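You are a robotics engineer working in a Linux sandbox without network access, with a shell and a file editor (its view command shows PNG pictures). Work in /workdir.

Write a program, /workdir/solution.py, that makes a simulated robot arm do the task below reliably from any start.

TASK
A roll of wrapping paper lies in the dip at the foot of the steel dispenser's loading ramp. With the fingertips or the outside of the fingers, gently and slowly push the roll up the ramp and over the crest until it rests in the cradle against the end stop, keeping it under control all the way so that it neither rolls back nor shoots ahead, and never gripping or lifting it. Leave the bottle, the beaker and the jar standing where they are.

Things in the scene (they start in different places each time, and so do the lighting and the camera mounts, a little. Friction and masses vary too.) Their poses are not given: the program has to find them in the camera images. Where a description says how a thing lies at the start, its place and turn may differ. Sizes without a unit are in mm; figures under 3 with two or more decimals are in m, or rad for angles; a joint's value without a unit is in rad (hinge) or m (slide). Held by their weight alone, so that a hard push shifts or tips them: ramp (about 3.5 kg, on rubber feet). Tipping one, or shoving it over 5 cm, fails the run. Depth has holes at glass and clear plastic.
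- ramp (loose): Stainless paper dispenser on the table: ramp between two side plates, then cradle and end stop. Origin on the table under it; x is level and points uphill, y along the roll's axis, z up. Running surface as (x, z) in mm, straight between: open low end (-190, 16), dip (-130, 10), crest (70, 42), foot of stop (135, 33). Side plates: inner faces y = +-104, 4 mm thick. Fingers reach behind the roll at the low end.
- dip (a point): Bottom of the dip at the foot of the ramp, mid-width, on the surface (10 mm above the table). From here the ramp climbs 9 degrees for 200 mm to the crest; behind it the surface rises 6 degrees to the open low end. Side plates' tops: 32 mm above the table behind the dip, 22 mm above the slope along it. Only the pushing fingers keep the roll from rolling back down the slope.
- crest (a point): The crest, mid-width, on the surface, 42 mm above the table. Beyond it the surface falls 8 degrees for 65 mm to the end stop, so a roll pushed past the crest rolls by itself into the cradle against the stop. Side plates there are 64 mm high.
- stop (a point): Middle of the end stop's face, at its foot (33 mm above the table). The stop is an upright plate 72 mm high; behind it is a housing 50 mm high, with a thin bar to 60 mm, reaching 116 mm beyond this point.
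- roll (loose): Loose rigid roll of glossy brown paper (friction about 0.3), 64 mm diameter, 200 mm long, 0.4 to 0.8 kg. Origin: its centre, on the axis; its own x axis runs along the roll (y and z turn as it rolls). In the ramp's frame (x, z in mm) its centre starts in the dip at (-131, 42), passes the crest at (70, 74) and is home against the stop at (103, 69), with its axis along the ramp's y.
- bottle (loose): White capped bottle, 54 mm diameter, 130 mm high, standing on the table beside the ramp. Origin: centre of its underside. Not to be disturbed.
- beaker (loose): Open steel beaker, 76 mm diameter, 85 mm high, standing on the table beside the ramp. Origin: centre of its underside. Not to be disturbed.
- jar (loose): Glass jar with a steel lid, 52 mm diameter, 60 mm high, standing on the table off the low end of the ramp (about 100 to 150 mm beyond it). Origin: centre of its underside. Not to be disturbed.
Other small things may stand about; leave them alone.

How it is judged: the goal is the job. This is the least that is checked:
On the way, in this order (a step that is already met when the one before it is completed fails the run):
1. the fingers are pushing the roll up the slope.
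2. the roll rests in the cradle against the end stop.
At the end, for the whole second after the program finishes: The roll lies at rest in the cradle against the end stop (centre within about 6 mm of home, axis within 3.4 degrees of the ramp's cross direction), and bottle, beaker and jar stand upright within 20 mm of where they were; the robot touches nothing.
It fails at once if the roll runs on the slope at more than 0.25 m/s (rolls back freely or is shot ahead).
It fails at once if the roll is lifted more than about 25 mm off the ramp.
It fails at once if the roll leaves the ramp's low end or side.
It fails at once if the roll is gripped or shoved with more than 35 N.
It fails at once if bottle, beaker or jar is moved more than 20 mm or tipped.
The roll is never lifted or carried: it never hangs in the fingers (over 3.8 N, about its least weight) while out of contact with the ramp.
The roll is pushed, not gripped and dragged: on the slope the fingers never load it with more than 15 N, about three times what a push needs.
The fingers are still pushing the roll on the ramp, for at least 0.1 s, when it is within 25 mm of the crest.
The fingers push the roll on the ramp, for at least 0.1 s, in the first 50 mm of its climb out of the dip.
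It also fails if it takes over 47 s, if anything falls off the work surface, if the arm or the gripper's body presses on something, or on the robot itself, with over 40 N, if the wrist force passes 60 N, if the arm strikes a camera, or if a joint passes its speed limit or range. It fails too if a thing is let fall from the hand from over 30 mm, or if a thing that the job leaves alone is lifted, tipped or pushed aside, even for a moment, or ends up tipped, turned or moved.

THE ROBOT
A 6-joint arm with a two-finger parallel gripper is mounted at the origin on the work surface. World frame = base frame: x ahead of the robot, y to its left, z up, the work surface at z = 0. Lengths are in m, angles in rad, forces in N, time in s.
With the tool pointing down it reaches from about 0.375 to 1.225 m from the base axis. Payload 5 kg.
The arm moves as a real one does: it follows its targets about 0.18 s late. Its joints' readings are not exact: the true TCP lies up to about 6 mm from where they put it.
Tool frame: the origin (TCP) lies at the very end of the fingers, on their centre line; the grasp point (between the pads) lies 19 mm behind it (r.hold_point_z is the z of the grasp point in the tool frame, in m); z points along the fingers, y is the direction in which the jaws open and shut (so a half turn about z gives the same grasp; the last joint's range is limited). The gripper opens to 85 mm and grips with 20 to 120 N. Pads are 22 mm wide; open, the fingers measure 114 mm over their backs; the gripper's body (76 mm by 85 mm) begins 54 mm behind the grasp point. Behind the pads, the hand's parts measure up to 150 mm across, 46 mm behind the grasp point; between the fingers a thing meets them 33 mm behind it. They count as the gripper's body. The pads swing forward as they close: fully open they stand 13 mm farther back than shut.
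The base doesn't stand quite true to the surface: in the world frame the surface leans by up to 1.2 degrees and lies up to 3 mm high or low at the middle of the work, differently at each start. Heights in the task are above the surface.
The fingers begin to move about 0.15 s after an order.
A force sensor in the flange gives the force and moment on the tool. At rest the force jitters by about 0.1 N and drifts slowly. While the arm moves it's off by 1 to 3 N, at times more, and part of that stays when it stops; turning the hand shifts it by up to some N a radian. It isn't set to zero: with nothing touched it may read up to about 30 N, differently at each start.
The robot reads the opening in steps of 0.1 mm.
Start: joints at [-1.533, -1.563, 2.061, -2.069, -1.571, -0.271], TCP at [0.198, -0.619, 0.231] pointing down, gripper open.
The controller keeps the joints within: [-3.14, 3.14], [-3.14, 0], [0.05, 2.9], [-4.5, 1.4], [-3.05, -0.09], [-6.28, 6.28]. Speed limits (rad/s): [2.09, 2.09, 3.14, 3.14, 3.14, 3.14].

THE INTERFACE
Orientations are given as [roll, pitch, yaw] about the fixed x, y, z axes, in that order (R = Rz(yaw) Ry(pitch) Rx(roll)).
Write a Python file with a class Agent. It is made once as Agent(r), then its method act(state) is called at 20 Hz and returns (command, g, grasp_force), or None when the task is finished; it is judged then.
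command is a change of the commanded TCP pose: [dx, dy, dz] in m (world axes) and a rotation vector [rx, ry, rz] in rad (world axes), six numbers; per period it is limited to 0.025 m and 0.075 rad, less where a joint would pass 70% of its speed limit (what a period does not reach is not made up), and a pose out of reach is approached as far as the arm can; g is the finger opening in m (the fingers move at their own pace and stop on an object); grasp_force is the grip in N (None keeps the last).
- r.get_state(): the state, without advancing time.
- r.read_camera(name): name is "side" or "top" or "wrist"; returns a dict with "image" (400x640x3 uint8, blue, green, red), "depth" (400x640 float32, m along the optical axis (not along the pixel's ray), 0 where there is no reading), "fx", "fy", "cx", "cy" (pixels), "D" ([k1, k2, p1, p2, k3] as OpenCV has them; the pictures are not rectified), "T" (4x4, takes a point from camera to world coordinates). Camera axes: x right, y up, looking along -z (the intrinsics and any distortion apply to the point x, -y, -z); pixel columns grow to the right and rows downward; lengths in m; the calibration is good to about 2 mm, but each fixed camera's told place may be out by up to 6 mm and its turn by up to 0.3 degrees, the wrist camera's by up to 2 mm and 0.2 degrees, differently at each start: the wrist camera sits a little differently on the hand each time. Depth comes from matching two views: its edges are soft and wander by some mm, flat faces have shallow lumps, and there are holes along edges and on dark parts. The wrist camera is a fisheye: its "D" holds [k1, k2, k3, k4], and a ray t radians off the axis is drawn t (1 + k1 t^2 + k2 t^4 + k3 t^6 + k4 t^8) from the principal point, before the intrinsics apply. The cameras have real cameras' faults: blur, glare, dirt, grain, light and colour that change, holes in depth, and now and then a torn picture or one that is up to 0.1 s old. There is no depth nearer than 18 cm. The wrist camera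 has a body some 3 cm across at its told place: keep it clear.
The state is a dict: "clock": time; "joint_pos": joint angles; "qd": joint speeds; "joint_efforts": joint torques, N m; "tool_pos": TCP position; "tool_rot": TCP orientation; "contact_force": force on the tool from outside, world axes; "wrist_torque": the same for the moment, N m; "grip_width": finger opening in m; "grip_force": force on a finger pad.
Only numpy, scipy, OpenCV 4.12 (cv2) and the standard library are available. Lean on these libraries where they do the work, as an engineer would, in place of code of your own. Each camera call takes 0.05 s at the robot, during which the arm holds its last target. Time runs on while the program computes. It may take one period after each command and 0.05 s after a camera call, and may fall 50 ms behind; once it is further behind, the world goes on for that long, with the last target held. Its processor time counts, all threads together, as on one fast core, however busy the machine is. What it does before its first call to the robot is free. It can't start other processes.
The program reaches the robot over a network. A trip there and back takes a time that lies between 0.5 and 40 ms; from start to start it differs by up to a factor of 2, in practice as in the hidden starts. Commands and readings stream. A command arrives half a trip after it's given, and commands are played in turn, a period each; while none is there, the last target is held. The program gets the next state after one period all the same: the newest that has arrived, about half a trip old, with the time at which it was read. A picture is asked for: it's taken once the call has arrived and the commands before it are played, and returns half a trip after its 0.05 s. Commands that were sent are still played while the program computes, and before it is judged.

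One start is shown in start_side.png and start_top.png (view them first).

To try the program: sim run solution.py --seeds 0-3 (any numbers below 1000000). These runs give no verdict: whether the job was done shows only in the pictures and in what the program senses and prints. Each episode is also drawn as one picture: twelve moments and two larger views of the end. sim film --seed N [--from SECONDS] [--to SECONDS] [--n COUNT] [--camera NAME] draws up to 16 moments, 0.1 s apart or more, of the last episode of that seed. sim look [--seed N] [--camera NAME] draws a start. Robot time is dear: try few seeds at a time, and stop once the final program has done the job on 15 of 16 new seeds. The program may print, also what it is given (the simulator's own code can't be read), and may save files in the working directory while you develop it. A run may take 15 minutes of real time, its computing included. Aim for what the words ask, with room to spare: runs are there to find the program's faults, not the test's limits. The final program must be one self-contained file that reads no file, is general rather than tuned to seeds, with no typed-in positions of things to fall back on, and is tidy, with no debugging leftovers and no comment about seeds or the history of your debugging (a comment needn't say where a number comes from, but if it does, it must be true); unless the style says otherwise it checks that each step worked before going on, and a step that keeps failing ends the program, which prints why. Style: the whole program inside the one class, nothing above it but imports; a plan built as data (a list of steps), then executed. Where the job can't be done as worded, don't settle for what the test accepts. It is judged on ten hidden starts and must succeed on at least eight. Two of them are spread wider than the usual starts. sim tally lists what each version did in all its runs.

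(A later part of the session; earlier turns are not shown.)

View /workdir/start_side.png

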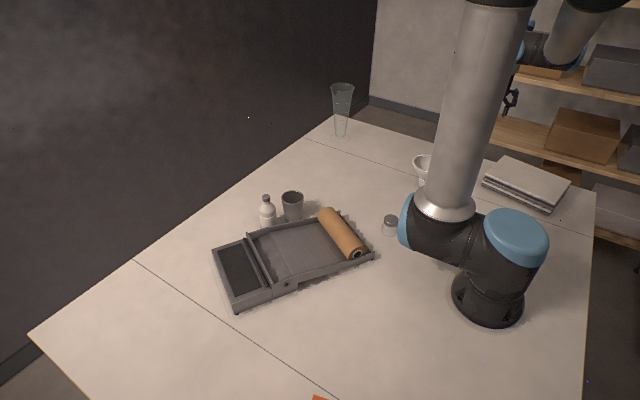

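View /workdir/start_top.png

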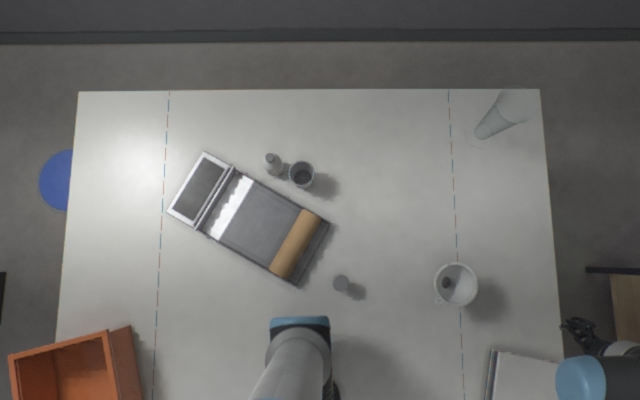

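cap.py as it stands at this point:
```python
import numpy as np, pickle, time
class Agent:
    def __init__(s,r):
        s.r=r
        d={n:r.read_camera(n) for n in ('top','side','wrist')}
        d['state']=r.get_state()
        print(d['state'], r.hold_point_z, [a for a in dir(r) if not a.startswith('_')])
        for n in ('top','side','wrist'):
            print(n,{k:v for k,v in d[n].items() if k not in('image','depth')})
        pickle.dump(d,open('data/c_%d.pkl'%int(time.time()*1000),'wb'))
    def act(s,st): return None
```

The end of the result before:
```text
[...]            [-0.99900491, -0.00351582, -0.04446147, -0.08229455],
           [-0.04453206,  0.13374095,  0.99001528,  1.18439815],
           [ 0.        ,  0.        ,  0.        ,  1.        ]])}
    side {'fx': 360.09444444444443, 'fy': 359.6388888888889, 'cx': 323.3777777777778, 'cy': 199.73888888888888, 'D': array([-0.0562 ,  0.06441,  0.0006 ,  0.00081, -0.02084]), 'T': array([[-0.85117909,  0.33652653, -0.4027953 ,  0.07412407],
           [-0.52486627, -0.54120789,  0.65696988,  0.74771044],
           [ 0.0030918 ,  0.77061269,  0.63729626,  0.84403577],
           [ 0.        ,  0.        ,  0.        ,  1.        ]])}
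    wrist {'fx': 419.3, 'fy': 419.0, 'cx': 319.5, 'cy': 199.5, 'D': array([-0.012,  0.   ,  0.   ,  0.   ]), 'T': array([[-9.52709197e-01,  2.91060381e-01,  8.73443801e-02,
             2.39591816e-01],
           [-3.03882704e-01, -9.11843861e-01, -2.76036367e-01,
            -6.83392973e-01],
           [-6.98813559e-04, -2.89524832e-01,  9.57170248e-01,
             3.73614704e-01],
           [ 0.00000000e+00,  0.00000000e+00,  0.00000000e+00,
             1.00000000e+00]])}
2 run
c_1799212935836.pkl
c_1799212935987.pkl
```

```bash
cd /workdir; cat > viz.py <<'E'
import numpy as np, cv2, pickle, glob
def cloud(c,fish=False):
    h,w=c['depth'].shape
    uv=np.stack(np.meshgrid(np.arange(w),np.arange(h)),-1).reshape(-1,1,2).astype(np.float64)
    K=np.array([[c['fx'],0,c['cx']],[0,c['fy'],c['cy']],[0,0,1]])
    n=(cv2.fisheye.undistortPoints(uv,K,np.array(c['D'])) if fish else cv2.undistortPoints(uv,K,np.array(c['D']))).reshape(h,w,2)
    d=c['depth']
    p=np.stack([n[...,0]*d,-n[...,1]*d,-d],-1)
    return p@c['T'][:3,:3].T+c['T'][:3,3]
def hm(c,fish=False):
    P=cloud(c,fish)
    v=cv2.applyColorMap(np.clip((P[...,2]+0.02)/0.13*255,0,255).astype(np.uint8),cv2.COLORMAP_TURBO)
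    v[c['depth']==0]=0
    return v
if __name__=='__main__':
    rows=[]
    for f in sorted(glob.glob('data/c_*')):
        d=pickle.load(open(f,'rb'))
        rows.append(np.hstack([hm(d['top']),hm(d['side'])]))
        hsv=cv2.cvtColor(d['top']['image'],cv2.COLOR_BGR2HSV)
        print(hsv[175,320],hsv[193,385],hsv[370,80])
    cv2.imwrite('m.png',np.vstack(rows))
E
python3 viz.py
```

View /workdir/m.png

```text
[135   6  81] [ 17 102  95] [ 11 178 102]
[ 14  87 141] [ 87  17 149] [  8 129 192]
```

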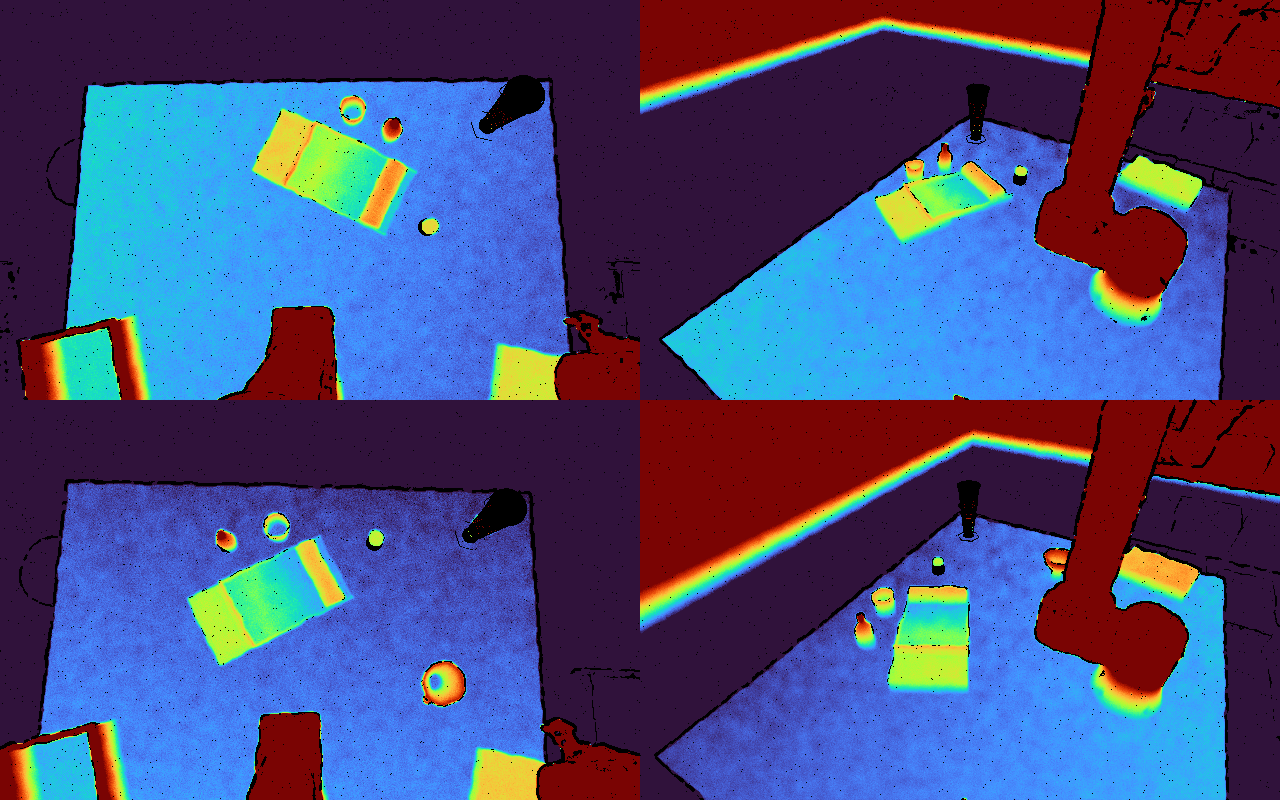

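```bash
cd /workdir; cat > base.py <<'E'
import cv2
import numpy as np
from scipy.optimize import least_squares
from scipy.spatial.transform import Rotation, Slerp

class Base:
    PROFILE = np.array([[-0.190, 0.016], [-0.130, 0.010], [0.070, 0.042], [0.135, 0.033]])
    def cloud(self,c,fish,stride=2):
        v,u=np.nonzero(c['depth'][::stride,::stride]>0); u=u*stride; v=v*stride
        K=np.array([[c['fx'],0,c['cx']],[0,c['fy'],c['cy']],[0,0,1]])
        f=cv2.fisheye.undistortPoints if fish else cv2.undistortPoints
        n=f(np.c_[u,v].astype(float)[:,None],K,np.array(c['D'],float))[:,0]
        p=np.c_[n[:,0],-n[:,1],-np.ones(len(n))]*c['depth'][v,u][:,None]
        return p@c['T'][:3,:3].T+c['T'][:3,3]
    def model(self,x,y):
        s=np.interp(x,*self.PROFILE.T)
        h=np.where(x>0.135,0.05,s)
        h=np.where(abs(x-0.138)<0.003,0.072,h)
        d=0.032**2-(x+0.131)**2
        h=np.where((d>0)&(abs(y)<0.1),0.042+np.sqrt(abs(d)),h)
        return np.where((x>-0.19)&(x<0.251)&(abs(y)<0.108),h,0)
    def coarse(self,P):
        t=P[(abs(P[:,2])<0.03)&(P[:,0]>0.2)&(P[:,0]<1.1)&(abs(P[:,1])<0.7)][::20]
        A=np.c_[t[:,:2],np.ones(len(t))]
        pl=least_squares(lambda k:A@k-t[:,2],np.zeros(3),loss='cauchy',f_scale=0.003).x
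        h=P[:,2]-P[:,:2]@pl[:2]-pl[2]
        cell=0.008;N=200;o=np.array([0.6,0.])
        ij=np.round((P[:,:2]-o)/cell+N/2).astype(int)
        ok=((ij>=0)&(ij<N)).all(1)&(h>-0.03)&(h<0.15)
        k=ij[ok,1]*N+ij[ok,0]
        n=np.bincount(k,minlength=N*N).reshape(N,N).astype(np.float32); s=np.bincount(k,h[ok],N*N).reshape(N,N).astype(np.float32)
        H=cv2.GaussianBlur(s,(0,0),0.7)/(cv2.GaussianBlur(n,(0,0),0.7)+1e-3)
        X,Y=np.meshgrid(np.arange(-26,35)*cell,np.arange(-16,17)*cell)
        tm=cv2.GaussianBlur(self.model(X,Y).astype(np.float32),(0,0),0.8)
        res=[]
        for a in range(0,360,3):
            M=cv2.getRotationMatrix2D((N/2,N/2),a,1)
            e,_,loc,_=cv2.minMaxLoc(cv2.matchTemplate(cv2.warpAffine(H,M,(N,N)),tm,cv2.TM_SQDIFF))
            q=cv2.invertAffineTransform(M)@[loc[0]+26,loc[1]+16,1]
            res.append((np.sqrt(e/tm.size),*((q-N/2)*cell+o),a))
        res.sort()
        e,x,y,a=res[0]
        print(res[0],[r for r in res if abs((r[3]-a+180)%360-180)>30][0],pl)
        return np.array([x,y,pl@[x,y,1]]),np.radians(a)
E
cat base.py > cap.py; cat >> cap.py <<'E'
import pickle,time
class Agent(Base):
    def __init__(s,r):
        s.r=r; s.st=r.get_state(); s.p=s.st['tool_pos'].copy(); s.R=Rotation.from_euler('xyz',s.st['tool_rot']); s.g=s.run(); s.w=0.085
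    def act(s,st):
        s.st=st
        c=next(s.g,None)
        return None if c is None else (c,s.w,20)
    def move(s,p,R,T):
        n=int(T*20); p0=s.p.copy(); sl=Slerp([0,1],Rotation.concatenate([s.R,R]))
        for i in range(1,n+1):
            u=i/n;u=u*u*(3-2*u)
            q=p0+(p-p0)*u;Q=sl(u)
            c=np.r_[q-s.p,(Q*s.R.inv()).as_rotvec()]; s.p=q;s.R=Q
            yield c
        for i in range(10): yield np.zeros(6)
        print('err',s.st['tool_pos']-s.p,(Rotation.from_euler('xyz',s.st['tool_rot'])*s.R.inv()).as_rotvec(),s.st['joint_pos'].round(2),s.st['clock'])
    def run(s):
        d={'top':s.r.read_camera('top'),'side':s.r.read_camera('side')}
        o,a=s.coarse(s.cloud(d['top'],False))
        F=Rotation.from_euler('z',a); R=F*Rotation.from_euler('xyz',[np.pi,-np.radians(10),0])
        yield from s.move(s.p+[0,0,.08],s.R,0.8)
        yield from s.move(o+F.apply([-0.03,0,0.28]),R,3.5)
        d['w1']=s.r.read_camera('wrist');d['w1b']=s.r.read_camera('wrist')
        yield from s.move(o+F.apply([-0.12,0,0.16]),R,1.5)
        d['w2']=s.r.read_camera('wrist')
        d['o']=o;d['a']=a
        pickle.dump(d,open('data/w_%d_%d.pkl'%(np.degrees(a).round(),o[0]*1000),'wb'))
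E
sim run cap.py --seeds 3-5; cat > v2.py <<'E'
from viz import *
rows=[]
for f in sorted(glob.glob('data/w_*')):
    d=pickle.load(open(f,'rb'))
    rows.append(np.hstack([d['w1']['image'],hm(d['w1'],1),hm(d['w2'],1)]))
cv2.imwrite('m.png',np.vstack(rows))
E
python3 v2.py
```

View /workdir/m.png

```text
seed 3: ran (8.98 s, 0.05 s of it while the program computed)
  peaks (forces smoothed over 0.04 s; joint_speed as a share of its limit): {'wrist_N': 0.72, 'joint_speed': 0.28}
  printed:
    (np.float64(0.005938462868928996), np.float64(0.5162571098398319), np.float64(0.03141859875331875), 96) (np.float64(0.016784870563561476), np.float64(0.5007748853216147), np.float64(0.10218794751369296), 276) [ 0.01826804  0.00164367 -0.00937605]
    err [-4.50756437e-05 -4.57086437e-05  2.43421438e-05] [-1.55679214e-04  5.26441026e-05 -4.86823392e-05] [-1.53 -1.62  1.96 -1.91 -1.57 -0.27] 1.475
    err [-1.60645052e-05 -1.56394539e-05  2.63774519e-05] [-1.31800530e-05 -7.61234161e-05 -7.93601372e-05] [-0.43 -1.83  2.18 -1.83 -1.42 -2.11] 5.475
    err [-1.26681328e-05  2.70811874e-05  3.13797118e-05] [ 8.43204060e-05 -7.17879562e-05 -2.29900887e-05] [-0.57 -1.67  2.29 -2.08 -1.44 -2.26] 7.6083
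seed 4: ran (9.04 s, 0.05 s of it while the program computed)
  peaks (forces smoothed over 0.04 s; joint_speed as a share of its limit): {'wrist_N': 0.76, 'joint_speed': 0.26}
  printed:
    (np.float64(0.005315869108196728), np.float64(0.5213198342667721), np.float64(0.004175107207219525), 63) (np.float64(0.01648119611122386), np.float64(0.5576390742459357), np.float64(0.07545562914228912), 243) [-0.01347412 -0.00244417  0.00597478]
    err [-1.44144152e-05 -2.20727478e-05 -2.57561380e-07] [-1.07452974e-04 -5.44928066e-06 -1.85041572e-05] [-1.53 -1.62  1.97 -1.91 -1.57 -0.27] 1.4917
    err [-5.08150447e-05 -4.69056914e-05 -1.44900281e-05] [ 5.05600355e-05  3.92383361e-05 -1.52019206e-04] [-0.5  -1.9   2.25 -1.92 -1.4  -1.6 ] 5.4917
    err [ 1.86805611e-05 -2.07038346e-05  8.21588124e-05] [-9.63139440e-07 -6.82850347e-05 -7.42521923e-06] [-0.7  -1.83  2.43 -2.14 -1.4  -1.81] 7.65
seed 5: ran (9.02 s, 0.05 s of it while the program computed)
  peaks (forces smoothed over 0.04 s; joint_speed as a share of its limit): {'wrist_N': 0.72, 'joint_speed': 0.34}
  printed:
    (np.float64(0.006161943718118849), np.float64(0.499137570204021), np.float64(0.1181303104865607), 75) (np.float64(0.016670599623575665), np.float64(0.5198430938122226), np.float64(0.1954043765896862), 255) [-0.00184864  0.01729199 -0.0026775 ]
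    err [-4.31307133e-05 -1.89688173e-05 -1.69521058e-05] [-2.99604879e-05  4.56100787e-05 -6.44932688e-05] [-1.53 -1.62  1.97 -1.91 -1.57 -0.27] 1.4833
    err [-6.68410903e-05 -2.44950935e-05 -5.57123596e-05] [-6.77534245e-05  1.25817105e-04 -1.61857370e-04] [-0.29 -1.92  2.26 -1.91 -1.4  -1.6 ] 5.4833
    err [-3.79763855e-05  1.82842075e-05  1.34174785e-06] [-1.01481360e-04  5.15572759e-05 -8.08014427e-05] [-0.49 -1.85  2.45 -2.13 -1.4  -1.8 ] 7.6333
seed 3 drawn, picture: /workdir/pics/film_5_3.png
seed 4 drawn, picture: /workdir/pics/film_5_4.png
seed 5 drawn, picture: /workdir/pics/film_5_5.png
3 run
```

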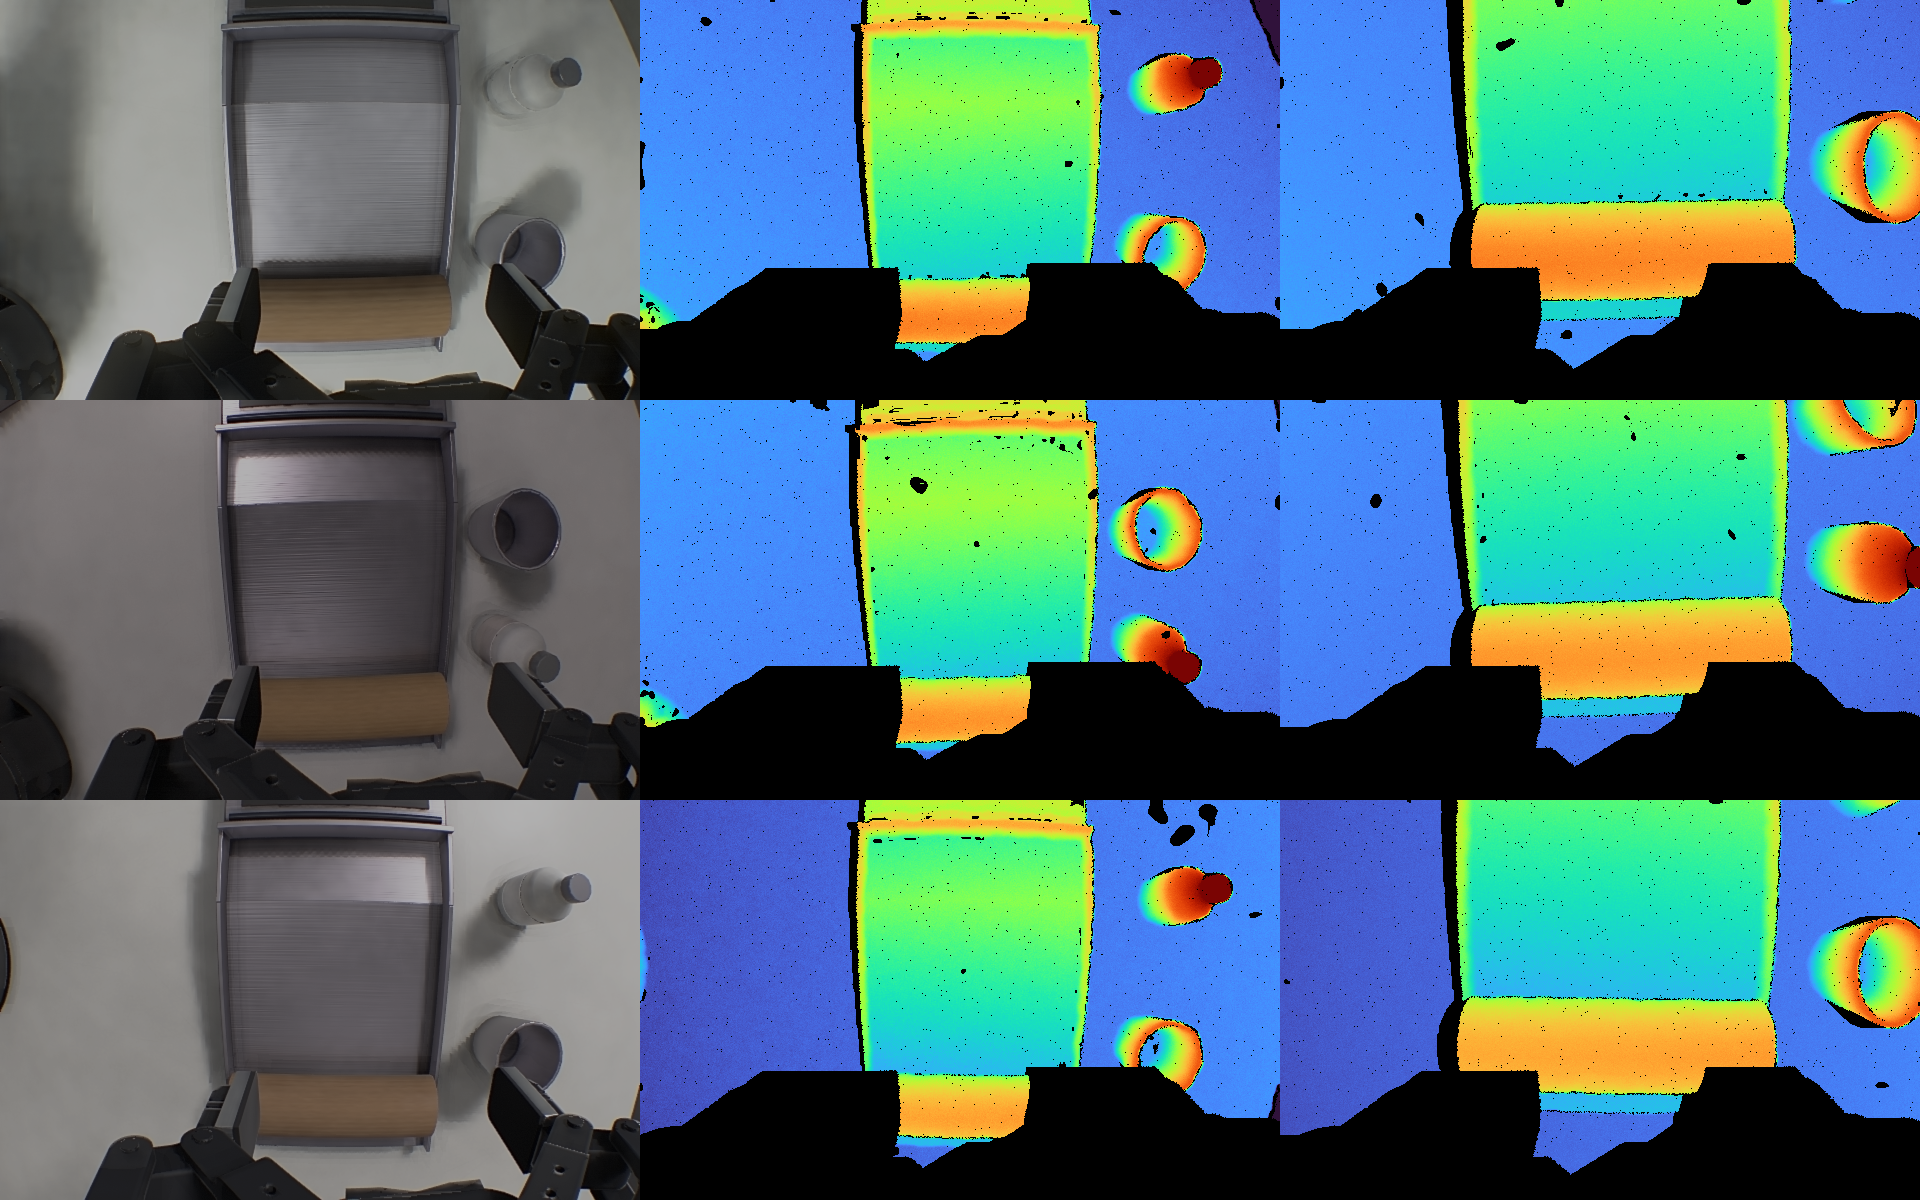

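```bash
cd /workdir; cat > fit.py <<'E'
from base import *
import pickle,glob,time
B=Base()
def ramp_d(q):
    x,y,z=q.T; y=abs(y)
    s=np.interp(x,*B.PROFILE.T)
    foot=np.max([y-0.108,-0.19-x,x-0.135],0)
    plate=np.where(x>0.07,0.064,np.maximum(s+0.022,0.032)); plate=np.where(x<-0.13,0.032,plate)
    return np.min([z,np.maximum(foot,z-s),np.max([foot,0.104-y,z-plate],0),
       np.max([abs(x-0.138)-0.003,y-0.108,z-0.072],0),np.max([0.135-x,x-0.251,y-0.108,z-0.05],0)],0)
def roll_d(q,c):
    return np.maximum(np.hypot(q[:,0]-c[0]-c[2]*q[:,1],q[:,2]-c[1])-0.032,abs(q[:,1])-0.1)
def fit(P,o,R):
    q=R.inv().apply(P-o); P=P[(abs(q[:,1])<0.135)&(q[:,0]>-0.23)&(q[:,0]<0.28)&(q[:,2]<0.1)]
    P=P[::max(1,len(P)//5000)]
    k=np.zeros(6)
    def f(k):
        q=(R*Rotation.from_rotvec(k[3:])).inv().apply(P-o-k[:3])
        return np.minimum(ramp_d(q),roll_d(q,[-.131,.042,0]))
    for sc in (0.005,0.0015):
        s=least_squares(f,k,loss='cauchy',f_scale=sc,x_scale=[1,1,1,8,8,8],max_nfev=20,ftol=1e-4);k=s.x
    return o+k[:3],R*Rotation.from_rotvec(k[3:]),np.mean(abs(s.fun)<0.003)
if __name__=='__main__':
  ims=[]
  for f in sorted(glob.glob('data/w_*')):
    d=pickle.load(open(f,'rb'));print(f)
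    for n in ('top','side','w1','w1b','w2'):
        P=B.cloud(d[n],n[0]=='w');t=time.time()
        o,R,g=fit(P,d['o'],Rotation.from_euler('z',d['a']));t=time.time()-t
        q=R.inv().apply(P-o)
        m=q[(abs(q[:,1])<0.09)&(abs(q[:,0]+.131)<.04)&(q[:,2]>0.045)&(q[:,2]<0.09)]
        c=least_squares(lambda c:roll_d(m,c),[-.131,.042,0],loss='cauchy',f_scale=.001).x
        print(n,(o*1000).round(1),R.as_euler('xyz',degrees=True).round(2),round(g,2),round(t,2),(c*1000).round(1))
        if n=='w1':
            im=np.full((300,1600,3),255,np.uint8)
            for p in q[abs(q[:,1])<0.09]: cv2.circle(im,(int((p[0]+.22)*2500),int(270-p[2]*2500)),0,(0,0,0))
            cv2.polylines(im,[np.c_[(B.PROFILE[:,0]+.22)*2500,270-B.PROFILE[:,1]*2500].astype(np.int32)],False,(0,0,255))
            cv2.circle(im,(int(.089*2500),270-105),80,(0,0,255))
            for p in q[(abs(q[:,0]-.0)<0.01)&(abs(q[:,1])<.125)]: cv2.circle(im,(int((p[1]+.51)*2500),int(270-p[2]*2500)),0,(255,0,0))
            for y in(-.104,.104): cv2.line(im,(int((y+.51)*2500),100),(int((y+.51)*2500),270),(0,0,255))
            ims.append(im)
  cv2.imwrite('m.png',np.vstack(ims))
E
python3 fit.py
```

View /workdir/m.png

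```text
data/w_63_521.pkl
top [ 5.167e+02  4.900e+00 -4.000e-01] [ 0.72  0.28 63.35] 0.72 0.02 [-130.2   41.6   -7.1]
side [517.8   1.7  -0.8] [ 0.66  0.2  63.52] 0.75 0.02 [-128.6   41.9  -41.3]
w1 [518.2  -2.6   1.1] [ 0.59  0.83 63.74] 0.96 0.03 [-131.    42.2   -3.5]
w1b [518.2  -2.5   1.1] [ 0.6   0.83 63.77] 0.96 0.03 [-131.3   42.1    2.4]
w2 [517.3  -1.6   0.7] [ 0.64  0.82 63.82] 0.99 0.03 [-1.31e+02  4.21e+01 -1.00e-01]
data/w_75_499.pkl
top [495.7 116.7  -1.1] [ 0.46 -1.13 76.53] 0.7 0.02 [-131.9   42.2   -5.6]
side [495.1 118.6   5.7] [ 0.2  -1.17 76.8 ] 0.79 0.02 [-130.5   41.5    2.7]
w1 [495.3 113.2   1.7] [ 0.29 -0.65 76.51] 0.95 0.03 [-131.    42.     0.8]
w1b [495.3 113.3   1.7] [ 0.32 -0.68 76.49] 0.95 0.04 [-131.1   42.     1.4]
w2 [494.4 113.8   1.2] [ 0.36 -0.72 76.6 ] 0.98 0.03 [-131.    42.     0.7]
data/w_96_516.pkl
top [511.   27.4   0.6] [-1.06 -0.21 95.32] 0.72 0.03 [-131.3   42.5   -6.9]
side [513.2  31.4  -1.4] [-1.2  -0.13 95.  ] 0.8 0.02 [-130.5   41.6  -11.5]
w1 [510.   25.4  -2.2] [-9.00e-01  3.00e-02  9.53e+01] 0.96 0.03 [-131.    42.1   -1.9]
w1b [510.   25.4  -2.2] [-9.000e-01  4.000e-02  9.524e+01] 0.96 0.04 [-131.2   42.     1.3]
w2 [509.3  25.8  -2.7] [-8.600e-01  2.000e-02  9.535e+01] 0.99 0.04 [-131.    42.1   -0. ]
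```

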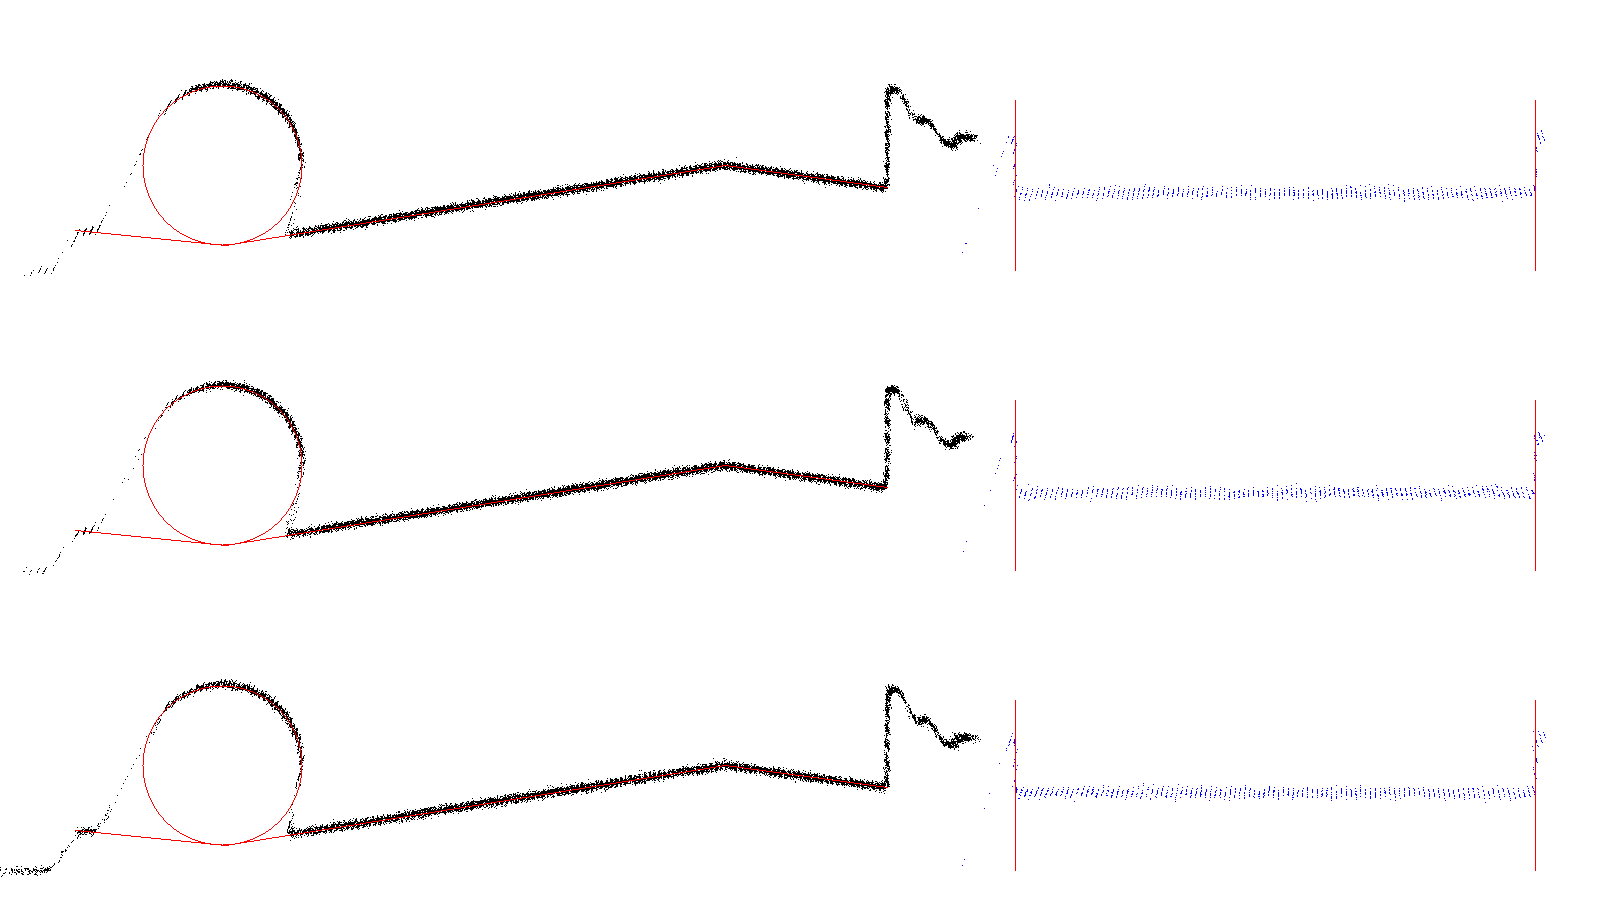

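```bash
cd /workdir; cat > solution.py <<'E'
import cv2
import numpy as np
from scipy.optimize import least_squares
from scipy.spatial.transform import Rotation, Slerp


class Agent:
    """Pushes the paper roll up the dispenser's ramp with two spread fingertips.

    A fixed camera finds the dispenser, the wrist camera measures it, and the fingers then
    follow the slope behind the roll. Lengths are in m. Places are in the ramp's frame
    (x uphill, y along the roll, z up) unless they are said to be in the world's.
    """

    # Dispenser and roll
    SURFACE_X = (-0.190, -0.130, 0.070, 0.135)      # low end, dip, crest, foot of the stop
    SURFACE_Z = (0.016, 0.010, 0.042, 0.033)
    INNER_Y, OUTER_Y = 0.104, 0.108                 # faces of the side plates
    PLATE_Z = (0.032, 0.064)                        # their tops at the dip and at the crest
    STOP_Z, STOP_THICKNESS = 0.072, 0.006
    HOUSING_X, HOUSING_Z = 0.251, 0.050
    RADIUS, HALF_LENGTH = 0.032, 0.100
    TRACK_X = (-0.131, 0.070, 0.103)                # the roll's centre: dip, crest, home
    TRACK_Z = (0.042, 0.074, 0.069)

    # Hand
    OPENING = 0.070                                 # two contacts this far apart keep the roll square
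    GRIP = 20.0
    LEAN = np.radians(10)                           # leaning back keeps the knuckles off the roll
    PAD_HALF_WIDTH = 0.011
    TIP_SETBACK = 0.008                             # fingertips behind the TCP at this opening
    TIP_OVERLAP = 0.004                             # fingertips beyond the line of contact

    # Motion
    PERIOD = 0.05
    SETTLE = 0.35
    FREE_SPEED, LOWER_SPEED, CLIMB_SPEED, CREEP_SPEED = 0.20, 0.05, 0.03, 0.012
    TRAVEL_SPEED, TURN_SPEED = 0.35, 0.8
    TRAVEL_Z = 0.30
    FREE_FORCE, PUSH_FORCE = 8.0, 11.0
    TRIES = 3

    def __init__(self, r):
        self.robot = r
        self.state = r.get_state()
        self.position = np.array(self.state["tool_pos"], float)     # commanded TCP pose, world
        self.rotation = Rotation.from_euler("xyz", self.state["tool_rot"])
        self.origin = self.axes = None                              # the ramp's pose, world
        self.unloaded = None                                        # force reading with nothing touched
        self.commands = self.execute(self.make_plan())

    def act(self, state):
        self.state = state
        command = next(self.commands, None)
        return None if command is None else (command, self.OPENING, self.GRIP)

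    # ------------------------------------------------------------------ plan

    def make_plan(self):
        """The steps, in order.

        do:     motions; one that is blocked or falls short fails the step.
        check:  a look that confirms the step.
        resume: the step to go back to after a failure (default: the same step).
        escape: motions that leave the scene safe if the step keeps failing.
        """
        dip, crest, home = self.TRACK_X
        viewpoint = np.array([-0.05, 0.0, 0.27])
        final_viewpoint = np.array([0.03, 0.0, 0.20])
        behind = self.pushing_place(dip - 0.012)
        above = behind + [0.0, 0.0, 0.075]
        started, near_crest, over_crest = dip + 0.015, crest - 0.015, crest + 0.014
        released = self.pushing_place(crest) + [0.0, 0.0, 0.06]

        def push(roll_x, speed):
            return self.move, self.pushing_place(roll_x), speed, self.PUSH_FORCE

        lift_out = [(self.move, above, self.LOWER_SPEED, self.PUSH_FORCE)]
        let_down = [push(started, self.CLIMB_SPEED), push(dip - 0.012, self.CREEP_SPEED)] + lift_out
        return [
            dict(name="find the dispenser",
                 do=[], check=(self.find_ramp,)),
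            dict(name="measure the dispenser",
                 do=[(self.travel, viewpoint)], check=(self.measure_ramp, dip)),
            dict(name="lower the fingers behind the roll",
                 do=[(self.move, above, self.FREE_SPEED, self.FREE_FORCE), (self.tare,),
                     (self.move, behind, self.LOWER_SPEED, self.FREE_FORCE), (self.tare,)],
                 check=(self.see_roll_at, dip), resume="measure the dispenser", escape=lift_out),
            dict(name="push the roll out of the dip",
                 do=[push(started, self.CREEP_SPEED)],
                 check=(self.see_roll_at, started), escape=let_down),
            dict(name="push the roll up the slope",
                 do=[push(near_crest, self.CLIMB_SPEED)],
                 check=(self.see_roll_at, near_crest), escape=let_down),
            dict(name="ease the roll over the crest",
                 do=[push(over_crest, self.CREEP_SPEED), (self.hold, 1.0)],
                 check=(self.see_roll_at, home), escape=let_down),
            dict(name="withdraw",
                 do=[(self.tare,), (self.move, released, self.LOWER_SPEED, self.FREE_FORCE),
                     (self.move, final_viewpoint, self.FREE_SPEED, self.FREE_FORCE)]),
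            dict(name="confirm that the roll rests against the stop",
                 do=[(self.hold, 0.5)], check=(self.measure_ramp, home)),
        ]

    def execute(self, plan):
        """Yields the plan's commands. Motions and checks return None, or what went wrong."""
        names = [step["name"] for step in plan]
        failures = dict.fromkeys(names, 0)
        index = 0
        while index < len(plan):
            step, name = plan[index], names[index]
            problem = yield from self.perform(step["do"])
            if not problem and "check" in step:
                check, *arguments = step["check"]
                problem = check(*arguments)
            if not problem:
                index += 1
                continue
            failures[name] += 1
            if failures[name] == self.TRIES:
                print(f"Stopped: could not {name}: {problem}.")
                yield from self.perform(step.get("escape", []))
                return
            print(f"Trying again to {name}: {problem}.")
            yield from self.hold(self.SETTLE)
            index = names.index(step.get("resume", name))
        print("Done: the roll rests in the cradle against the end stop.")

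    def perform(self, motions):
        for motion, *arguments in motions:
            problem = yield from motion(*arguments)
            if problem:
                return problem

    def pushing_place(self, roll_x):
        """Where the TCP is when the fingers' front edges touch a roll centred at roll_x."""
        centre = np.array([roll_x, 0.0, np.interp(roll_x, self.TRACK_X, self.TRACK_Z)])
        offset = [-self.RADIUS - self.PAD_HALF_WIDTH, 0.0, self.TIP_SETBACK + self.TIP_OVERLAP]
        return centre + self.hand_attitude().apply(offset)

    def hand_attitude(self):
        """Jaws along the roll, fingers down and leaning back, camera on the uphill side."""
        return Rotation.from_euler("xyz", [np.pi, -self.LEAN, 0.0])

    # ---------------------------------------------------------------- motion

    def command(self, position, rotation):
        """The command that takes the commanded pose to the given world pose."""
        change = np.r_[position - self.position, (rotation * self.rotation.inv()).as_rotvec()]
        self.position, self.rotation = position, rotation
        return change

    def progress(self, cruise_time, ramp_time=0.5):
        """The share of a motion done after each period, with a soft start and stop."""
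        cruise = np.ones(max(1, int(np.ceil(cruise_time / self.PERIOD))))
        speed = np.convolve(cruise, np.hanning(round(ramp_time / self.PERIOD) + 2)[1:-1])
        return np.cumsum(speed) / speed.sum()

    def hold(self, seconds):
        for _ in range(round(seconds / self.PERIOD)):
            yield np.zeros(6)

    def tare(self):
        readings = []
        for command in self.hold(0.2):
            yield command
            readings.append(self.state["contact_force"])
        self.unloaded = np.mean(readings, axis=0)

    def arrive(self):
        """Waits for the arm to reach the commanded pose."""
        for _ in range(self.TRIES):
            yield from self.hold(self.SETTLE)
            actual = Rotation.from_euler("xyz", self.state["tool_rot"])
            miss = np.linalg.norm(self.state["tool_pos"] - self.position)
            if miss < 0.002 and (actual * self.rotation.inv()).magnitude() < 0.01:
                return None
        self.position, self.rotation = np.array(self.state["tool_pos"], float), actual
        return f"the arm stopped {miss * 1000:.0f} mm from its goal"

    def travel(self, place):
        """Rises clear of everything, then swings about the base to a place over the ramp."""
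        start, rotation = self.position, self.rotation
        rise = np.array([0.0, 0.0, max(0.0, self.TRAVEL_Z - start[2])])
        for share in self.progress(rise[2] / self.FREE_SPEED):
            yield self.command(start + share * rise, rotation)

        ends = np.array([self.position, self.to_world(place)])
        polar = np.c_[np.arctan2(ends[:, 1], ends[:, 0]), np.hypot(*ends[:, :2].T), ends[:, 2]]
        attitudes = Rotation.concatenate([rotation, self.axes * self.hand_attitude()])
        wrist = Rotation.from_euler("z", -polar[:, :1]) * attitudes
        turn = Slerp([0, 1], wrist)
        angle = abs(polar[1, 0] - polar[0, 0]) + (wrist[1] * wrist[0].inv()).magnitude()
        duration = max(np.linalg.norm(ends[1] - ends[0]) / self.TRAVEL_SPEED, angle / self.TURN_SPEED)
        for share in self.progress(duration, ramp_time=0.8).clip(0, 1):
            bearing, reach, z = polar[0] + share * (polar[1] - polar[0])
            swing = Rotation.from_euler("z", bearing)
            yield self.command(swing.apply([reach, 0.0, z]), swing * turn(share))
        problem = yield from self.arrive()
        yield from self.tare()
        return problem

    def move(self, place, speed, force_limit):
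        """Moves in a straight line; backs off along it if the force passes the limit."""
        start = self.position
        way = self.to_world(place) - start
        turn = Slerp([0, 1], Rotation.concatenate([self.rotation, self.axes * self.hand_attitude()]))
        passed = []
        for share in self.progress(np.linalg.norm(way) / speed).clip(0, 1):
            force = np.linalg.norm(self.state["contact_force"] - self.unloaded)
            if force > force_limit:
                for pose in passed[::-1][:round(1.0 / self.PERIOD)]:
                    yield self.command(*pose)
                return f"the fingers met {force:.0f} N"
            passed.append((self.position, self.rotation))
            yield self.command(start + share * way, turn(share))
        return (yield from self.arrive())

    # ------------------------------------------------------------ perception

    def to_world(self, places):
        return self.origin + self.axes.apply(places)

    def to_ramp(self, points):
        return self.axes.inv().apply(points - self.origin)

    @staticmethod
    def lens(shot):
        matrix = np.array([[shot["fx"], 0, shot["cx"]], [0, shot["fy"], shot["cy"]], [0, 0, 1]])
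        return matrix, np.asarray(shot["D"], float)

    def read_cloud(self, camera):
        """World points of every second row and column of a camera's depth picture."""
        shot = self.robot.read_camera(camera)
        rows, columns = 2 * np.array(np.nonzero(shot["depth"][::2, ::2] > 0))
        if len(rows) == 0:
            return np.empty((0, 3))
        undistort = cv2.fisheye.undistortPoints if camera == "wrist" else cv2.undistortPoints
        x, y = undistort(np.c_[columns, rows].astype(float)[:, None], *self.lens(shot))[:, 0].T
        points = np.c_[x, -y, -np.ones_like(x)] * shot["depth"][rows, columns, None]
        return points @ shot["T"][:3, :3].T + shot["T"][:3, 3]

    def ramp_distance(self, places):
        """Approximate signed distance to the dispenser and the table under it."""
        x, y, z = places[:, 0], abs(places[:, 1]), places[:, 2]
        low_end, stop = self.SURFACE_X[0], self.SURFACE_X[-1]
        side = y - self.OUTER_Y
        outline = np.max([side, low_end - x, x - stop], axis=0)
        plate_top = np.interp(x, self.SURFACE_X[1:3], self.PLATE_Z)
        bed = np.maximum(outline, z - np.interp(x, self.SURFACE_X, self.SURFACE_Z))
        plates = np.max([outline, self.INNER_Y - y, z - plate_top], axis=0)
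        end_stop = np.max([side, stop - x, x - stop - self.STOP_THICKNESS, z - self.STOP_Z], axis=0)
        housing = np.max([side, stop - x, x - self.HOUSING_X, z - self.HOUSING_Z], axis=0)
        return np.min([z, bed, plates, end_stop, housing], axis=0)

    def roll_distance(self, places, roll_x, skew=0.0):
        """Approximate signed distance to a roll lying on the ramp at roll_x."""
        x, y, z = places.T
        roll_z = np.interp(roll_x, self.TRACK_X, self.TRACK_Z)
        radial = np.hypot(x - roll_x - skew * y, z - roll_z) - self.RADIUS
        return np.maximum(radial, abs(y) - self.HALF_LENGTH)

    def scene_distance(self, places, roll_x, skew=0.0):
        return np.minimum(self.ramp_distance(places), self.roll_distance(places, roll_x, skew))

    def find_ramp(self):
        """Finds the dispenser, with the roll in its dip, in a fixed camera's depth picture."""
        for camera in ("top", "side"):
            points = self.read_cloud(camera)
            if self.match_heights(points) and self.fit_scene(points, self.TRACK_X[0], 0.007):
                return None
        return "neither fixed camera shows a dispenser with a roll in its dip"

    def match_heights(self, points):
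        """Sets a rough ramp pose by sliding and turning its height map over the table's."""
        cell, size = 0.008, 256
        corner = np.array([-0.4, -size * cell / 2])
        cells = np.round((points[:, :2] - corner) / cell).astype(int)
        inside = ((cells >= 0) & (cells < size)).all(axis=1)
        points, cells = points[inside], cells[inside]
        table = points[abs(points[:, 2]) < 0.03][::20]
        if len(table) < 100:
            return False
        plane = least_squares(lambda k: table[:, :2] @ k[:2] + k[2] - table[:, 2], np.zeros(3),
                              loss="cauchy", f_scale=0.003).x
        heights = points[:, 2] - points[:, :2] @ plane[:2] - plane[2]
        low = (heights > -0.03) & (heights < 0.15)
        flat_index = cells[low, 1] * size + cells[low, 0]
        total, count = (
            cv2.GaussianBlur(np.bincount(flat_index, weights, size * size)
                             .reshape(size, size).astype(np.float32), (0, 0), 0.7)
            for weights in (heights[low], None))
        height_map = total / (count + 1e-3)

        xs, ys, zs = np.arange(-26, 35) * cell, np.arange(-16, 17) * cell, np.arange(0, 0.08, 0.002)
        grid = np.stack(np.meshgrid(xs, ys, zs), axis=-1)
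        solid = self.scene_distance(grid.reshape(-1, 3), self.TRACK_X[0]).reshape(grid.shape[:3]) <= 0
        template = cv2.GaussianBlur((solid * zs).max(axis=2).astype(np.float32), (0, 0), 0.8)
        anchor = -np.array([xs[0], ys[0]]) / cell

        matches = []
        for degrees in range(0, 360, 3):
            turn = cv2.getRotationMatrix2D((size / 2, size / 2), degrees, 1)
            errors = cv2.matchTemplate(cv2.warpAffine(height_map, turn, (size, size)), template, cv2.TM_SQDIFF)
            error, _, spot, _ = cv2.minMaxLoc(errors)
            xy = corner + cell * (cv2.invertAffineTransform(turn) @ np.r_[spot + anchor, 1])
            matches.append((error, degrees, xy))
        _, degrees, xy = min(matches, key=lambda match: match[0])
        self.origin = np.r_[xy, xy @ plane[:2] + plane[2]]
        self.axes = Rotation.from_euler("z", degrees, degrees=True)
        return True

    def fit_scene(self, points, roll_x, tolerance):
        """Refines the ramp's pose on a point cloud.

        Returns the roll's measured (x, skew), or None, leaving the pose as it was, if the
        points do not lie within the tolerance of a dispenser with its roll near roll_x.
        """
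        places = self.to_ramp(points)
        places = places[((places > [-0.23, -0.135, -0.02]) & (places < [0.28, 0.135, 0.10])).all(axis=1)]
        if len(places) < 500:
            return None
        places = places[::1 + len(places) // 6000]

        def corrected(k):
            return Rotation.from_rotvec(k[3:6]).inv().apply(places - k[:3])

        k = np.r_[np.zeros(6), roll_x, 0.0]     # ramp shift, ramp turn, roll x, roll skew
        for scale in (0.005, 0.0015):
            fit = least_squares(lambda k: self.scene_distance(corrected(k), *k[6:]), k, loss="cauchy",
                                f_scale=scale, x_scale=[1, 1, 1, 8, 8, 8, 1, 8], ftol=1e-4, max_nfev=25)
            k = fit.x
        on_roll = abs(self.roll_distance(corrected(k), *k[6:])) < tolerance
        if np.mean(abs(fit.fun) < tolerance) < 0.8 or np.mean(on_roll) < 0.04:
            return None
        self.origin, self.axes = self.to_world(k[:3]), self.axes * Rotation.from_rotvec(k[3:6])
        return k[6], k[7]

    def measure_ramp(self, roll_x):
        """Measures the ramp's pose with the wrist camera; the roll must lie square at roll_x."""
        roll = self.fit_scene(self.read_cloud("wrist"), roll_x, 0.004)
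        if roll is None:
            return "the wrist camera does not show the dispenser and the roll as expected"
        miss, skew = roll[0] - roll_x, np.degrees(roll[1])
        if abs(miss) > 0.005 or abs(skew) > 3.0:
            return f"the roll lies {miss * 1000:.0f} mm and {skew:.1f} degrees off its place"

    def see_roll_at(self, roll_x):
        """Checks the roll's place by its brown outline, as it is too near the wrist for depth."""
        shot = self.robot.read_camera("wrist")
        eye = shot["T"][:3, 3]
        ahead, across = np.meshgrid(np.linspace(-0.01, 0.11, 120), np.linspace(-0.015, 0.015, 15))
        between_fingers = np.c_[ahead.ravel(), across.ravel(), np.zeros(ahead.size)]
        targets = self.position + self.rotation.apply(between_fingers)
        rays = (targets - eye) @ shot["T"][:3, :3] * [1, -1, -1]
        pixels = cv2.fisheye.projectPoints(rays[:, None], np.zeros(3), np.zeros(3), *self.lens(shot))[0]
        pixels = np.round(pixels[:, 0]).astype(int)
        visible = ((pixels >= 0) & (pixels < shot["image"].shape[1::-1])).all(axis=1)
        blue, green, red = cv2.blur(shot["image"], (5, 5))[pixels[visible, 1], pixels[visible, 0]].T.astype(float)
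        brownness = (red - blue) / (red + green + blue + 10)

        eye = self.to_ramp(eye)[::2]
        sight = self.to_ramp(targets[visible])[:, ::2] - eye
        normals = sight[:, ::-1] * [1, -1] / np.linalg.norm(sight, axis=1, keepdims=True)
        candidates = roll_x + np.arange(-0.03, 0.03, 0.0005)
        centres = np.c_[candidates, np.interp(candidates, self.TRACK_X, self.TRACK_Z)]
        outlines = abs((centres - eye) @ normals.T) < self.RADIUS
        agreement = np.nan_to_num(np.corrcoef(brownness, outlines)[0, 1:])
        miss = candidates[agreement.argmax()] - roll_x
        if agreement.max() < 0.5:
            return "the wrist camera does not show the roll ahead of the fingers"
        if abs(miss) > 0.009:
            return f"the roll lies {miss * 1000:.0f} mm off its place"
E
cat > mkdev.py <<'E'
s=open('solution.py').read().replace('class Agent:','class Core:')
s=s.replace("        if agreement.max() < 0.5:","        print('  see %.0f miss %.1f corr %.2f t %.1f'%(roll_x*1e3,miss*1e3,agreement.max(),self.state['clock'])); self.log['shots'].append((shot['image'],pixels[visible]))\n        if agreement.max() < 0.5:")
s=s.replace("        if np.mean(abs(fit.fun) < tolerance) < 0.8","        print('  fit',(k[:3]*1e3).round(1),np.degrees(k[3:6]).round(2),'roll %.1f skew %.2f inl %.2f onroll %.2f'%(k[6]*1e3,np.degrees(k[7]),np.mean(abs(fit.fun) < tolerance),on_roll.mean()),self.origin.round(3),self.axes.as_euler('xyz',degrees=True).round(1))\n        if np.mean(abs(fit.fun) < tolerance) < 0.8")
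s+='''
import pickle
class Agent(Core):
    def __init__(s,r):
        s.log={'shots':[],'tr':[]}
        super().__init__(r)
        s.log['top0']=r.read_camera('top')
    def move(s,place,speed,lim):
        n=len(s.log['tr'])
        p=yield from super().move(place,speed,lim)
        f=np.array([t[4:7] for t in s.log['tr'][n:]])
        print('  move',(place*1e3).round(),'maxF %.1f'%np.linalg.norm(f,axis=1).max(),'med',np.median(f,0).round(1),'q3 %.2f w %.4f'%(s.state['joint_pos'][2],s.state['grip_width']))
        return p
    def act(s,st):
        if s.unloaded is not None:
            s.log['tr'].append(np.r_[st['clock'],s.to_ramp(st['tool_pos']),s.axes.inv().apply(st['contact_force']-s.unloaded)])
        c=super().act(st)
        if c is None:
            s.log['top1']=s.robot.read_camera('top'); s.log['wrist1']=s.robot.read_camera('wrist')
            pickle.dump(s.log,open('data/r_%d_%d.pkl'%(s.origin[0]*1e3,s.origin[1]*1e3),'wb'))
        return c
'''
open('dev.py','w').write(s)
E
python3 mkdev.py; sim run dev.py --seeds 0-1
```

```text
seed 0: ran (29.87 s, 0.13 s of it while the program computed)
  peaks (forces smoothed over 0.04 s; joint_speed as a share of its limit): {'wrist_N': 2.22, 'joint_speed': 0.17}
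  printed:
      fit [0.4 1.9 0.5] [ 0.54 -0.72 -0.9 ] roll -131.6 skew -0.32 inl 0.97 onroll 0.12 [ 0.626 -0.029  0.005] [ 0.  0. 60.]
      fit [-7.1 -1.5 -3. ] [-0.03  0.57  0.8 ] roll -131.2 skew 0.30 inl 0.99 onroll 0.10 [ 0.624 -0.027  0.005] [ 0.5 -0.7 59.1]
      move [-183.   -0.   98.] maxF 2.8 med [0.8 0.  0.8] q3 2.34 w 0.0700
      move [-183.   -0.   23.] maxF 2.1 med [-0.6  0.2  0. ] q3 2.39 w 0.0700
      see -131 miss 0.0 corr 0.84 t 10.0
      move [-156.   -0.   25.] maxF 2.4 med [-0.6  0.1 -0.1] q3 2.39 w 0.0700
      see -116 miss -2.0 corr 0.89 t 13.2
      move [15. -0. 52.] maxF 2.8 med [-1.9  0.2 -0.1] q3 2.29 w 0.0700
      see 55 miss -1.0 corr 0.96 t 19.9
      move [44. -0. 53.] maxF 2.1 med [-0.8  0.3 -0.3] q3 2.27 w 0.0700
      see 103 miss 1.0 corr 0.91 t 24.2
      move [ 30.  -0. 115.] maxF 1.9 med [ 0.3  0.3 -0.4] q3 2.23 w 0.0700
      move [ 30.   0. 200.] maxF 1.9 med [ 0.4  0.3 -0.7] q3 2.15 w 0.0700
      fit [ 4.7 -1.4  0.8] [-0.04 -0.28  0.04] roll 99.6 skew 0.29 inl 0.97 onroll 0.27 [ 0.622 -0.034  0.002] [ 0.5 -0.2 59.9]
    Done: the roll rests in the cradle against the end stop.
seed 1: ran (31.2 s, 0.14 s of it while the program computed)
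  peaks (forces smoothed over 0.04 s; joint_speed as a share of its limit): {'wrist_N': 2.41, 'joint_speed': 0.16}
  printed:
      fit [-0.3  4.8  0.8] [ 0.68 -0.81  1.39] roll -132.2 skew -0.10 inl 0.97 onroll 0.11 [ 0.591  0.064 -0.007] [  0.   0. 117.]
      fit [-14.1   4.6   5.8] [0.42 0.65 0.23] roll -130.2 skew 0.04 inl 0.99 onroll 0.08 [ 0.587  0.062 -0.006] [  0.7  -0.8 118.4]
      move [-183.   -0.   98.] maxF 2.7 med [ 0.3 -0.2  0.4] q3 2.03 w 0.0700
      move [-183.   -0.   23.] maxF 1.6 med [-0.5 -0.1  0.1] q3 2.08 w 0.0700
      see -131 miss 1.0 corr 0.97 t 11.4
      move [-156.   -0.   25.] maxF 2.9 med [-1.4  0.2  0.1] q3 2.11 w 0.0700
      see -116 miss -0.5 corr 0.99 t 14.5
      move [15. -0. 52.] maxF 3.5 med [-2.4  0.3  0.1] q3 2.27 w 0.0700
      see 55 miss -0.5 corr 0.98 t 21.2
      move [44. -0. 53.] maxF 3.1 med [-1.2  0.2  0. ] q3 2.30 w 0.0700
      see 103 miss 1.0 corr 0.98 t 25.5
      move [ 30.  -0. 115.] maxF 1.4 med [ 0.2 -0.1 -0.4] q3 2.24 w 0.0700
      move [ 30.   0. 200.] maxF 2.1 med [ 0.  -0.5 -0.4] q3 2.15 w 0.0700
      fit [ 1.2 -0.8  0. ] [ 0.09 -0.42 -0.67] roll 103.0 skew -0.56 inl 0.96 onroll 0.28 [ 0.59   0.047 -0.   ] [  1.1  -0.2 118.6]
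    Done: the roll rests in the cradle against the end stop.
seed 0 drawn, picture: /workdir/pics/film_7_0.png
seed 1 drawn, picture: /workdir/pics/film_7_1.png
2 run
```

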